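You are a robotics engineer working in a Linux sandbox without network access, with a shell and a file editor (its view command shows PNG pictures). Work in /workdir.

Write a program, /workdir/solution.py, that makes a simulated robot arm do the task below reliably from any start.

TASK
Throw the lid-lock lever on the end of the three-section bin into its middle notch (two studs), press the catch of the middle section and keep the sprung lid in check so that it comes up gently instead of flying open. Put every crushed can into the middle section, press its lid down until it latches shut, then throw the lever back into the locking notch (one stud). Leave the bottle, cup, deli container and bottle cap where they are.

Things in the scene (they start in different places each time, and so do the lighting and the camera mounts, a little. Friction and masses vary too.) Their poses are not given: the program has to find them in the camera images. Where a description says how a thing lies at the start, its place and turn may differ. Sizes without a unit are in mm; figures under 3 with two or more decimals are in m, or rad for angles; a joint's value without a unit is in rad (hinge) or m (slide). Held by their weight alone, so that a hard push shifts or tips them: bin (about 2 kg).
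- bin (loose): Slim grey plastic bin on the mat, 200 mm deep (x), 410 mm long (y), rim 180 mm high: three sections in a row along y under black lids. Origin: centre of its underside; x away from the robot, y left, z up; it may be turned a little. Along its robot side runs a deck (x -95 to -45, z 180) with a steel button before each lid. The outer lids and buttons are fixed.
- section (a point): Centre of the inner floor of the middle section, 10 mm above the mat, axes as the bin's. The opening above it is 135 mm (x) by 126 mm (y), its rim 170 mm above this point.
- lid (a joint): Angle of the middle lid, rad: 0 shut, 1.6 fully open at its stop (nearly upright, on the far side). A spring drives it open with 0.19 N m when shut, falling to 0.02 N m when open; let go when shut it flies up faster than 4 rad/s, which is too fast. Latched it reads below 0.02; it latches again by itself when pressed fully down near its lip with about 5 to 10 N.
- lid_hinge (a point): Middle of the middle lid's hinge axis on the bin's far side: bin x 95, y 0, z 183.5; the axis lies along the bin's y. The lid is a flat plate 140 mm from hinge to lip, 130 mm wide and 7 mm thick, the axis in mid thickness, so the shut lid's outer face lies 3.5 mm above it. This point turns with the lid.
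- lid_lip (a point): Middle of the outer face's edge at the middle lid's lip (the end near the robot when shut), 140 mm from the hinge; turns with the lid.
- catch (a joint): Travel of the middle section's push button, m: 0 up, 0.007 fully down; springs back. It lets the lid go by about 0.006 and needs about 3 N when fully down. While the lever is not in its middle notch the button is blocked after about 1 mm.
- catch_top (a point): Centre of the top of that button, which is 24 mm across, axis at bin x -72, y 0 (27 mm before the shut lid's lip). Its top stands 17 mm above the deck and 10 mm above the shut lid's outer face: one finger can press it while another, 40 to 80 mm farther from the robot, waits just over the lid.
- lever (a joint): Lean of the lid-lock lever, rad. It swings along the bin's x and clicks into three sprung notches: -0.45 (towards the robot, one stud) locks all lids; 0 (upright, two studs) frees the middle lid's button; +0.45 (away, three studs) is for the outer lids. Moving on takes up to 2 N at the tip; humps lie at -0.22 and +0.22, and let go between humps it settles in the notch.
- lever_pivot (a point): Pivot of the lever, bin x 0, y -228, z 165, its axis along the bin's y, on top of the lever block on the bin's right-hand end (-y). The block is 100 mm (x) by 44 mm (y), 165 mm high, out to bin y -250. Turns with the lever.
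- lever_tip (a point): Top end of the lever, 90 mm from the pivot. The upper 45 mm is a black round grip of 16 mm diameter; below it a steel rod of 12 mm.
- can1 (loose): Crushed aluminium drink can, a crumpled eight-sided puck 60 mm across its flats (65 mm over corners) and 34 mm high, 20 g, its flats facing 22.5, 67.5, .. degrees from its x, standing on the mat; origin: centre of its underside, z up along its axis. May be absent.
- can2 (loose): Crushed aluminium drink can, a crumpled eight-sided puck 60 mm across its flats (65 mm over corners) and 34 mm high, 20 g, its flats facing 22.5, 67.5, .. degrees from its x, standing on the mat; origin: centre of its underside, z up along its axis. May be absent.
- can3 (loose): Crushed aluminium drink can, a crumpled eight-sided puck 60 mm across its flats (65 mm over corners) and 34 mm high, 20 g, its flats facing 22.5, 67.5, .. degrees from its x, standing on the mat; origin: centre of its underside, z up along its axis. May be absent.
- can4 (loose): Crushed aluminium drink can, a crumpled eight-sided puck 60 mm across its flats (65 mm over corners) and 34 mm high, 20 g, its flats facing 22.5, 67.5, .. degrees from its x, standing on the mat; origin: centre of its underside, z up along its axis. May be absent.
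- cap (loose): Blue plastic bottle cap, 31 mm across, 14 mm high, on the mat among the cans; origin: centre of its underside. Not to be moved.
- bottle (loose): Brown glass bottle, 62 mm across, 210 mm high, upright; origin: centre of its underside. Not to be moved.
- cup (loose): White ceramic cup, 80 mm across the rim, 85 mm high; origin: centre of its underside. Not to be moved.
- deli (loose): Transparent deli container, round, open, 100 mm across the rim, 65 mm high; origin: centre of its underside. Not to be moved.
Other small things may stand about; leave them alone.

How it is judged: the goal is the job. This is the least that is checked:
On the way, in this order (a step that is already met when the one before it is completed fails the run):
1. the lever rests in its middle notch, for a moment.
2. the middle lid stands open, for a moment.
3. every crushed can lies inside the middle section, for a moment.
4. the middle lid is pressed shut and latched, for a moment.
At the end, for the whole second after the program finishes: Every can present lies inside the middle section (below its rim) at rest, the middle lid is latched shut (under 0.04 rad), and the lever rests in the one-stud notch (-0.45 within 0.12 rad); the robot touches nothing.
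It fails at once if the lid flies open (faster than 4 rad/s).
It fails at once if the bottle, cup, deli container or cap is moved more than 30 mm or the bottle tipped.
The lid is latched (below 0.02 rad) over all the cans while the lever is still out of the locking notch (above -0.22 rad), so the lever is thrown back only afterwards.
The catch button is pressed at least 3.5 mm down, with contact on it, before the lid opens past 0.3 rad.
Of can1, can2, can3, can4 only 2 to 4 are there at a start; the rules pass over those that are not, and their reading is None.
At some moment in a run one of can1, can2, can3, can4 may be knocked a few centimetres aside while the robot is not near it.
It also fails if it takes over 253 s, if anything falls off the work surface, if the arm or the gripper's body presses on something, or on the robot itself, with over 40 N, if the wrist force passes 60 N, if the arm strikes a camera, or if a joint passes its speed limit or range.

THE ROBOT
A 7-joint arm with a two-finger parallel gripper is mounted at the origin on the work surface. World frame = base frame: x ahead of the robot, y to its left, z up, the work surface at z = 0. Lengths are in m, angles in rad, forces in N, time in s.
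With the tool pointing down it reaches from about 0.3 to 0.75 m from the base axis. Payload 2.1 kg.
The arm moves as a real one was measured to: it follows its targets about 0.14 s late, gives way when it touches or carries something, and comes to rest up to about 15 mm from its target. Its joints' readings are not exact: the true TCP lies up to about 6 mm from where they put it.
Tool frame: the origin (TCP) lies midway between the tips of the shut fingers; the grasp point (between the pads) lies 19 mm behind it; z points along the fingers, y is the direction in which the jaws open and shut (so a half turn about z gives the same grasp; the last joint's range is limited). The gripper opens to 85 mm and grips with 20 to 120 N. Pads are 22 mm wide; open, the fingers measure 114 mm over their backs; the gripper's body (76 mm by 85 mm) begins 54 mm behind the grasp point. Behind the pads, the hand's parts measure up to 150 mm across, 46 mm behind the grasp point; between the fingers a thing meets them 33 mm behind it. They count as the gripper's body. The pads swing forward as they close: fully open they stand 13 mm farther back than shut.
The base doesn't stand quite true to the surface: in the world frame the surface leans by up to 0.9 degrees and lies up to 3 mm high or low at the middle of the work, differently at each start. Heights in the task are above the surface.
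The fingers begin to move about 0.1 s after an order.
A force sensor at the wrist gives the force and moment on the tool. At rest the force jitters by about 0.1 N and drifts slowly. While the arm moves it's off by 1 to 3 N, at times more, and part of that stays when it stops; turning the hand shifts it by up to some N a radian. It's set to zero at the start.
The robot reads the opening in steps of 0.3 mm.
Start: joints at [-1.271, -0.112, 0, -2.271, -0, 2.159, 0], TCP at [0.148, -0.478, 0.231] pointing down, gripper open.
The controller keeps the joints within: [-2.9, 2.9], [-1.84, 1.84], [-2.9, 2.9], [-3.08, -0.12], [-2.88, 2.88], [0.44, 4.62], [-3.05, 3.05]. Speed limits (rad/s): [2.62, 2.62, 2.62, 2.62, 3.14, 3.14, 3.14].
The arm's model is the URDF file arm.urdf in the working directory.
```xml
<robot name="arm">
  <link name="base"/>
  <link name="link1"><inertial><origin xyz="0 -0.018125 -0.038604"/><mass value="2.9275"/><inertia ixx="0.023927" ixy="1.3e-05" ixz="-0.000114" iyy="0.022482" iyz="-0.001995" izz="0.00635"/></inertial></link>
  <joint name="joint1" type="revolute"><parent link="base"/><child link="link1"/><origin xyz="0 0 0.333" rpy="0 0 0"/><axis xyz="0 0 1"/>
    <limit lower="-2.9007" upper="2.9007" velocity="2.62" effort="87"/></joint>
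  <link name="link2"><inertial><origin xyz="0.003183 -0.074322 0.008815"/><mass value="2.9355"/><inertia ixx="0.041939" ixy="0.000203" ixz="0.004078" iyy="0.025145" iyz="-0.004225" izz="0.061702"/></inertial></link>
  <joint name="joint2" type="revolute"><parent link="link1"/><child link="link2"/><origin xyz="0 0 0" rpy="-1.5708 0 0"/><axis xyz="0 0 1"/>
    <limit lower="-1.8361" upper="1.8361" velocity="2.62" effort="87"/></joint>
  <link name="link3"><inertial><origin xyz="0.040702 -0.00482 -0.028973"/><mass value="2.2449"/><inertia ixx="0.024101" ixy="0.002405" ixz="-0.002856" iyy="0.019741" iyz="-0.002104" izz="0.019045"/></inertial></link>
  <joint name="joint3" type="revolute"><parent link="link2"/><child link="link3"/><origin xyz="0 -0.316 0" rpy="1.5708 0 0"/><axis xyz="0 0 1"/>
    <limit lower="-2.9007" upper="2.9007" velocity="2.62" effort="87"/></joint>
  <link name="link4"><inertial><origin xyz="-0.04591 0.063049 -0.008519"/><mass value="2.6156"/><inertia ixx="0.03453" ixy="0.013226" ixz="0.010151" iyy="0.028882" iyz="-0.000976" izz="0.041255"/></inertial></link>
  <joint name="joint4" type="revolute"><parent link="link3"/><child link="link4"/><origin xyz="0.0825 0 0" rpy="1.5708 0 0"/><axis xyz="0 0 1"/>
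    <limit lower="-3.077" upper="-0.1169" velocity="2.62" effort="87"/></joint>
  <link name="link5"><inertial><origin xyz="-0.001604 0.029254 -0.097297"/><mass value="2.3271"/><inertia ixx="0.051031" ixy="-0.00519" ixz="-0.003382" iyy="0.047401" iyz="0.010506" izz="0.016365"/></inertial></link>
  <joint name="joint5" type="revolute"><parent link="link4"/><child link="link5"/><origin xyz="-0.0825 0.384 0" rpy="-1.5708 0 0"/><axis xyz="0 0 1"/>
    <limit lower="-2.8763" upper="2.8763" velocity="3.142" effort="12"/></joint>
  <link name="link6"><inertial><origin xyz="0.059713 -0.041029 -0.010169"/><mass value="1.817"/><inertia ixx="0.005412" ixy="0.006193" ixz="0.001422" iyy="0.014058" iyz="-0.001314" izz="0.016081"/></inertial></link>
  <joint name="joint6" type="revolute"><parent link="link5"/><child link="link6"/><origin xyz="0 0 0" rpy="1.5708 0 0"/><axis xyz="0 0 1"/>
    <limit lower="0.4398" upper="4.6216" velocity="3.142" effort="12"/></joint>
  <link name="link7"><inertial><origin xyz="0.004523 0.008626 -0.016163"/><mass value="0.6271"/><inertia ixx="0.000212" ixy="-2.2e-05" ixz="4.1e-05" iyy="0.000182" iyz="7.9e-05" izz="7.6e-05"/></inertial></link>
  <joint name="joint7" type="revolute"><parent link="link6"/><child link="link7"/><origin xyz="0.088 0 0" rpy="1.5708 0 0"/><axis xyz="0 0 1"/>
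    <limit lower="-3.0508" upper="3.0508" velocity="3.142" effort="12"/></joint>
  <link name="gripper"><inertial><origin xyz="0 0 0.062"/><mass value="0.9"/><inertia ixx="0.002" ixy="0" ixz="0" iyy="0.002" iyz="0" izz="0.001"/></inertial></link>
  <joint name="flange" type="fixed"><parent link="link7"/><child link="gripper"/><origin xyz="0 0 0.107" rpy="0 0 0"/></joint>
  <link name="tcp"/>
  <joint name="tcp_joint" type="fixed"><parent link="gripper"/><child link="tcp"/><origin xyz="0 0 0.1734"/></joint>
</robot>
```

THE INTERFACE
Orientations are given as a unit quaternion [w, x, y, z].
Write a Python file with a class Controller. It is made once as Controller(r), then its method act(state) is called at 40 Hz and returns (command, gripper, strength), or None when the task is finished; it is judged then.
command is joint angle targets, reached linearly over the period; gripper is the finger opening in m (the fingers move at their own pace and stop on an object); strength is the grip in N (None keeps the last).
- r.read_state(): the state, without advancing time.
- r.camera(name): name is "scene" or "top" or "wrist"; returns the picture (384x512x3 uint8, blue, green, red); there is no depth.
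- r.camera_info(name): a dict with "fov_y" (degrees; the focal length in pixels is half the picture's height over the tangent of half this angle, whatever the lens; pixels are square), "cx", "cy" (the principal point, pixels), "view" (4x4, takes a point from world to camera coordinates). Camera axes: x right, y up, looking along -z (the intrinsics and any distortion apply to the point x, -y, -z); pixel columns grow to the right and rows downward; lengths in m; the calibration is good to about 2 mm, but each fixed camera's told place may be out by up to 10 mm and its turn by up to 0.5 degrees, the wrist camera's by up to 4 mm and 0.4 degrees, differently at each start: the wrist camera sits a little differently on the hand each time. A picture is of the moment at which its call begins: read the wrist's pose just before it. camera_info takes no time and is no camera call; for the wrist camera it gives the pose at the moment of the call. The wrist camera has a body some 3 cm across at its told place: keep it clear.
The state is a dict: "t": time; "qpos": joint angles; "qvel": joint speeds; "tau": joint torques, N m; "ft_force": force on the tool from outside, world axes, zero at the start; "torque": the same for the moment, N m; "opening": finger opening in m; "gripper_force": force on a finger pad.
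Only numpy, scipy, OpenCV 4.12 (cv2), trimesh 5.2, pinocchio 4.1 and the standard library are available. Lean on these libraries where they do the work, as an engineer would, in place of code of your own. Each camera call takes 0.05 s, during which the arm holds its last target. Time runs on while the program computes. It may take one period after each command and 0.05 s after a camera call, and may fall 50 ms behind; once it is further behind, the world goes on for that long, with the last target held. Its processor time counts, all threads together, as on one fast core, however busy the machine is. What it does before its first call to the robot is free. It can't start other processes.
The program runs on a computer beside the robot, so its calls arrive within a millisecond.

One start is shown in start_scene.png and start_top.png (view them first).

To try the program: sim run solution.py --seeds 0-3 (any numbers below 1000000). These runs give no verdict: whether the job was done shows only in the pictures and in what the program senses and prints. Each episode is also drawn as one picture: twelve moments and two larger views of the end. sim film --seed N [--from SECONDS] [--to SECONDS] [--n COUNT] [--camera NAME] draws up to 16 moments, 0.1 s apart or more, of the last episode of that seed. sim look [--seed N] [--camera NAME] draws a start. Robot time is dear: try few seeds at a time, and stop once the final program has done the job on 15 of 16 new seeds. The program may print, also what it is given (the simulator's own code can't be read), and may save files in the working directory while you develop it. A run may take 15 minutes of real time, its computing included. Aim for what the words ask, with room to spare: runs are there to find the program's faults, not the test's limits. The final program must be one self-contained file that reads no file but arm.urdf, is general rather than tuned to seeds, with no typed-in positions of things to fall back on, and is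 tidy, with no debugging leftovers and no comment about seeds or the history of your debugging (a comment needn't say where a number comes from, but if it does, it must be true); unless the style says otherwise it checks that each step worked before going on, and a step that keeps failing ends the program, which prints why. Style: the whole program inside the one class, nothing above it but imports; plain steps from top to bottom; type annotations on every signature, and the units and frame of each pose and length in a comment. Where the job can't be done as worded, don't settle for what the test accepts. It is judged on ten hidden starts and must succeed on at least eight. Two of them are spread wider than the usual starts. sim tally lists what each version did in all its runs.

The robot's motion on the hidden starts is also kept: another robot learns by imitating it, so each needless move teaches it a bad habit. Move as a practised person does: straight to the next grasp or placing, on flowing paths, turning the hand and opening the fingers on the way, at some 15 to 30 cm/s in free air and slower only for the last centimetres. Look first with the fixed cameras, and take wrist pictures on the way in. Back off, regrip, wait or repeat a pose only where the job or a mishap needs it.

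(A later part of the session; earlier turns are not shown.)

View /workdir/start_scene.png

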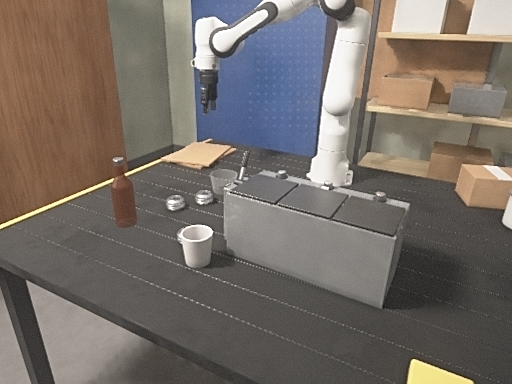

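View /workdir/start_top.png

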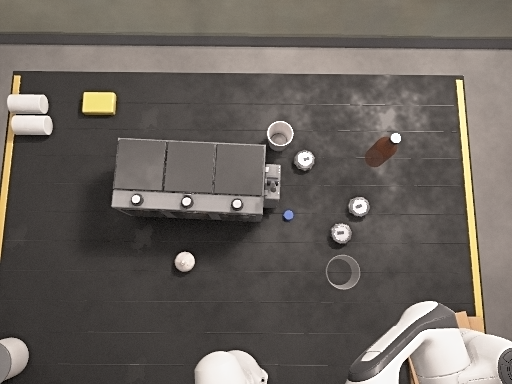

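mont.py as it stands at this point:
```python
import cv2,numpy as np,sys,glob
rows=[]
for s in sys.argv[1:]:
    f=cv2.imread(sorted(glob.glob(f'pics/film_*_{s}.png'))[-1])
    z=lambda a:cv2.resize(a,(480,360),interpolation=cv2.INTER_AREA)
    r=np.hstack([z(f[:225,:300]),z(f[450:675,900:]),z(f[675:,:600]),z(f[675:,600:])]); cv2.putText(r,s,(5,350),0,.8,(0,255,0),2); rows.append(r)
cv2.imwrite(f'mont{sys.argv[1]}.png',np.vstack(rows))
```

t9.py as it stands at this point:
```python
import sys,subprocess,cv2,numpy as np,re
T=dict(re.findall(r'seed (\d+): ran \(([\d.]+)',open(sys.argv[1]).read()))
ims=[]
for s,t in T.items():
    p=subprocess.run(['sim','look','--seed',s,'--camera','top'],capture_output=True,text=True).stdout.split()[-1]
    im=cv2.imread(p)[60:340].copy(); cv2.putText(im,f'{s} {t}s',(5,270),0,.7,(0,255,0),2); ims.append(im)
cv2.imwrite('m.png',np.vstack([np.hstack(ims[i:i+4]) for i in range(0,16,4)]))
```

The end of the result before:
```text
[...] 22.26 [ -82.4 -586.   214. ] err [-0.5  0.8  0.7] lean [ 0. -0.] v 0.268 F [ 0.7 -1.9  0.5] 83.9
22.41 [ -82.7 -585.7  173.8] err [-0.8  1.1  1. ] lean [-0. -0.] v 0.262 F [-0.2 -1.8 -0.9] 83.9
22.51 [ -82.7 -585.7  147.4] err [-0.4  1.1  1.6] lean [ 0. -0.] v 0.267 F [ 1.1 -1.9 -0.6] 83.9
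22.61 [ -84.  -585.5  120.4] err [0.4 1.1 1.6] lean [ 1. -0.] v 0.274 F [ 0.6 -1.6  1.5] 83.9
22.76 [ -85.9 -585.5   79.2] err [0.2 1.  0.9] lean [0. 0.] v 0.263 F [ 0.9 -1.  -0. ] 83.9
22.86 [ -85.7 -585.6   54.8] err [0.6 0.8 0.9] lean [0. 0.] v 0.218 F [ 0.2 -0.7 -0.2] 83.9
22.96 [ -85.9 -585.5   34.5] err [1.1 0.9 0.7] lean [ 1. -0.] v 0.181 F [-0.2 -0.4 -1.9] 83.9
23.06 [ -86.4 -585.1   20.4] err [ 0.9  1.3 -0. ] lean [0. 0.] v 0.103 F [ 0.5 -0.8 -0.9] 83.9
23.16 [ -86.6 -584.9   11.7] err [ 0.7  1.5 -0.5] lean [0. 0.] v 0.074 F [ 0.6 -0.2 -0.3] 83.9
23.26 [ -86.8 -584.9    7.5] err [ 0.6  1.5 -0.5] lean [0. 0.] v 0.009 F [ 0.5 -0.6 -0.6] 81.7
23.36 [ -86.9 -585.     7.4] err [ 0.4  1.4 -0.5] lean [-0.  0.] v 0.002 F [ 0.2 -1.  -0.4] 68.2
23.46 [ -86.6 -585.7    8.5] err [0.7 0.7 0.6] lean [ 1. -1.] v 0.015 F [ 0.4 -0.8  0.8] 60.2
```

```bash
cd /workdir; md5sum solution.py; sim run solution.py --seeds 5000-5015 | tee o3.txt | grep -v drawn; for a in 5000 5004 5008 5012; do python3 mont.py $a $((a+1)) $((a+2)) $((a+3)); done; python3 t9.py o3.txt
```

View /workdir/m.png

```text
192a770628bf0a8ce5fd39c402fb5bb3  solution.py
seed 5000: ran (35.55 s, 0.53 s of it while the program computed)
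  peaks (forces smoothed over 0.04 s; joint_speed as a share of its limit): {'wrist_N': 15.28, 'joint_speed': 0.42}
seed 5001: ran (52.58 s, 0.58 s of it while the program computed)
  peaks (forces smoothed over 0.04 s; joint_speed as a share of its limit): {'wrist_N': 14.83, 'joint_speed': 0.37}
seed 5002: ran (34.21 s, 0.61 s of it while the program computed)
  peaks (forces smoothed over 0.04 s; joint_speed as a share of its limit): {'wrist_N': 14.5, 'joint_speed': 0.52}
seed 5003: ran (33.15 s, 0.68 s of it while the program computed)
  peaks (forces smoothed over 0.04 s; joint_speed as a share of its limit): {'wrist_N': 15.02, 'joint_speed': 0.41}
seed 5004: ran (47.06 s, 0.33 s of it while the program computed)
  peaks (forces smoothed over 0.04 s; joint_speed as a share of its limit): {'wrist_N': 14.2, 'joint_speed': 0.34}
seed 5005: ran (42.46 s, 0.21 s of it while the program computed)
  peaks (forces smoothed over 0.04 s; joint_speed as a share of its limit): {'wrist_N': 14.38, 'joint_speed': 0.42}
seed 5006: ran (43.5 s, 0.42 s of it while the program computed)
  peaks (forces smoothed over 0.04 s; joint_speed as a share of its limit): {'wrist_N': 14.46, 'joint_speed': 0.46}
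seed 5007: ran (35.9 s, 0.65 s of it while the program computed)
  peaks (forces smoothed over 0.04 s; joint_speed as a share of its limit): {'wrist_N': 14.84, 'joint_speed': 0.41}
seed 5008: ran (53.92 s, 0.24 s of it while the program computed)
  peaks (forces smoothed over 0.04 s; joint_speed as a share of its limit): {'wrist_N': 14.33, 'joint_speed': 0.4}
seed 5009: ran (34.04 s, 0.29 s of it while the program computed)
  peaks (forces smoothed over 0.04 s; joint_speed as a share of its limit): {'wrist_N': 16.48, 'joint_speed': 0.39}
seed 5010: ran (40.94 s, 0.49 s of it while the program computed)
  peaks (forces smoothed over 0.04 s; joint_speed as a share of its limit): {'wrist_N': 13.76, 'joint_speed': 0.51}
seed 5011: ran (44.17 s, 0.34 s of it while the program computed)
  peaks (forces smoothed over 0.04 s; joint_speed as a share of its limit): {'wrist_N': 16.0, 'joint_speed': 0.33}
seed 5012: ran (50.0 s, 0.3 s of it while the program computed)
  peaks (forces smoothed over 0.04 s; joint_speed as a share of its limit): {'wrist_N': 14.49, 'joint_speed': 0.58}
seed 5013: ran (40.18 s, 0.23 s of it while the program computed)
  peaks (forces smoothed over 0.04 s; joint_speed as a share of its limit): {'wrist_N': 14.58, 'joint_speed': 0.42}
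seed 5014: ran (35.03 s, 0.28 s of it while the program computed)
  peaks (forces smoothed over 0.04 s; joint_speed as a share of its limit): {'wrist_N': 14.07, 'joint_speed': 0.46}
seed 5015: ran (42.01 s, 0.28 s of it while the program computed)
  peaks (forces smoothed over 0.04 s; joint_speed as a share of its limit): {'wrist_N': 15.18, 'joint_speed': 0.61}
16 run
```

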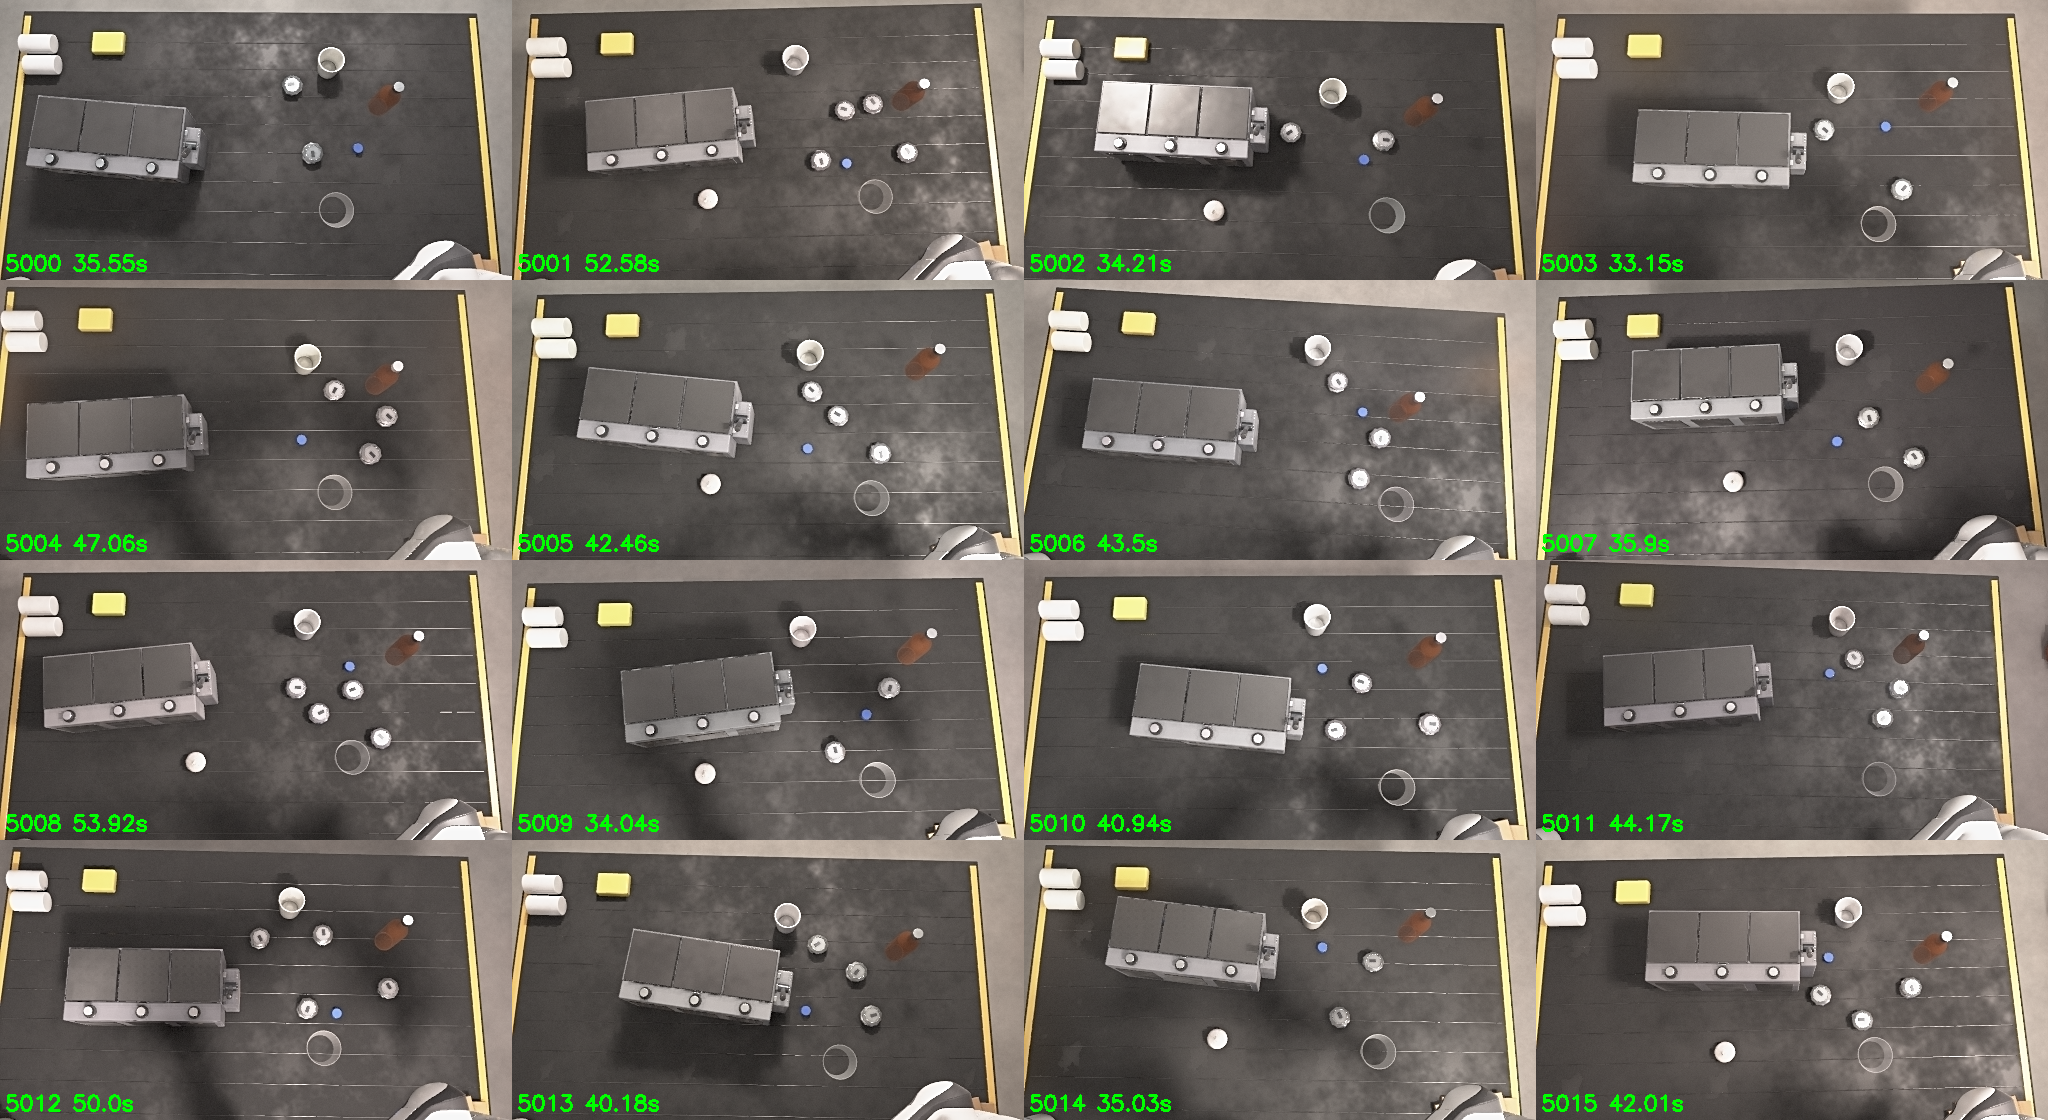

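View /workdir/mont5000.png

View /workdir/mont5004.png

View /workdir/mont5008.png

View /workdir/mont5012.png

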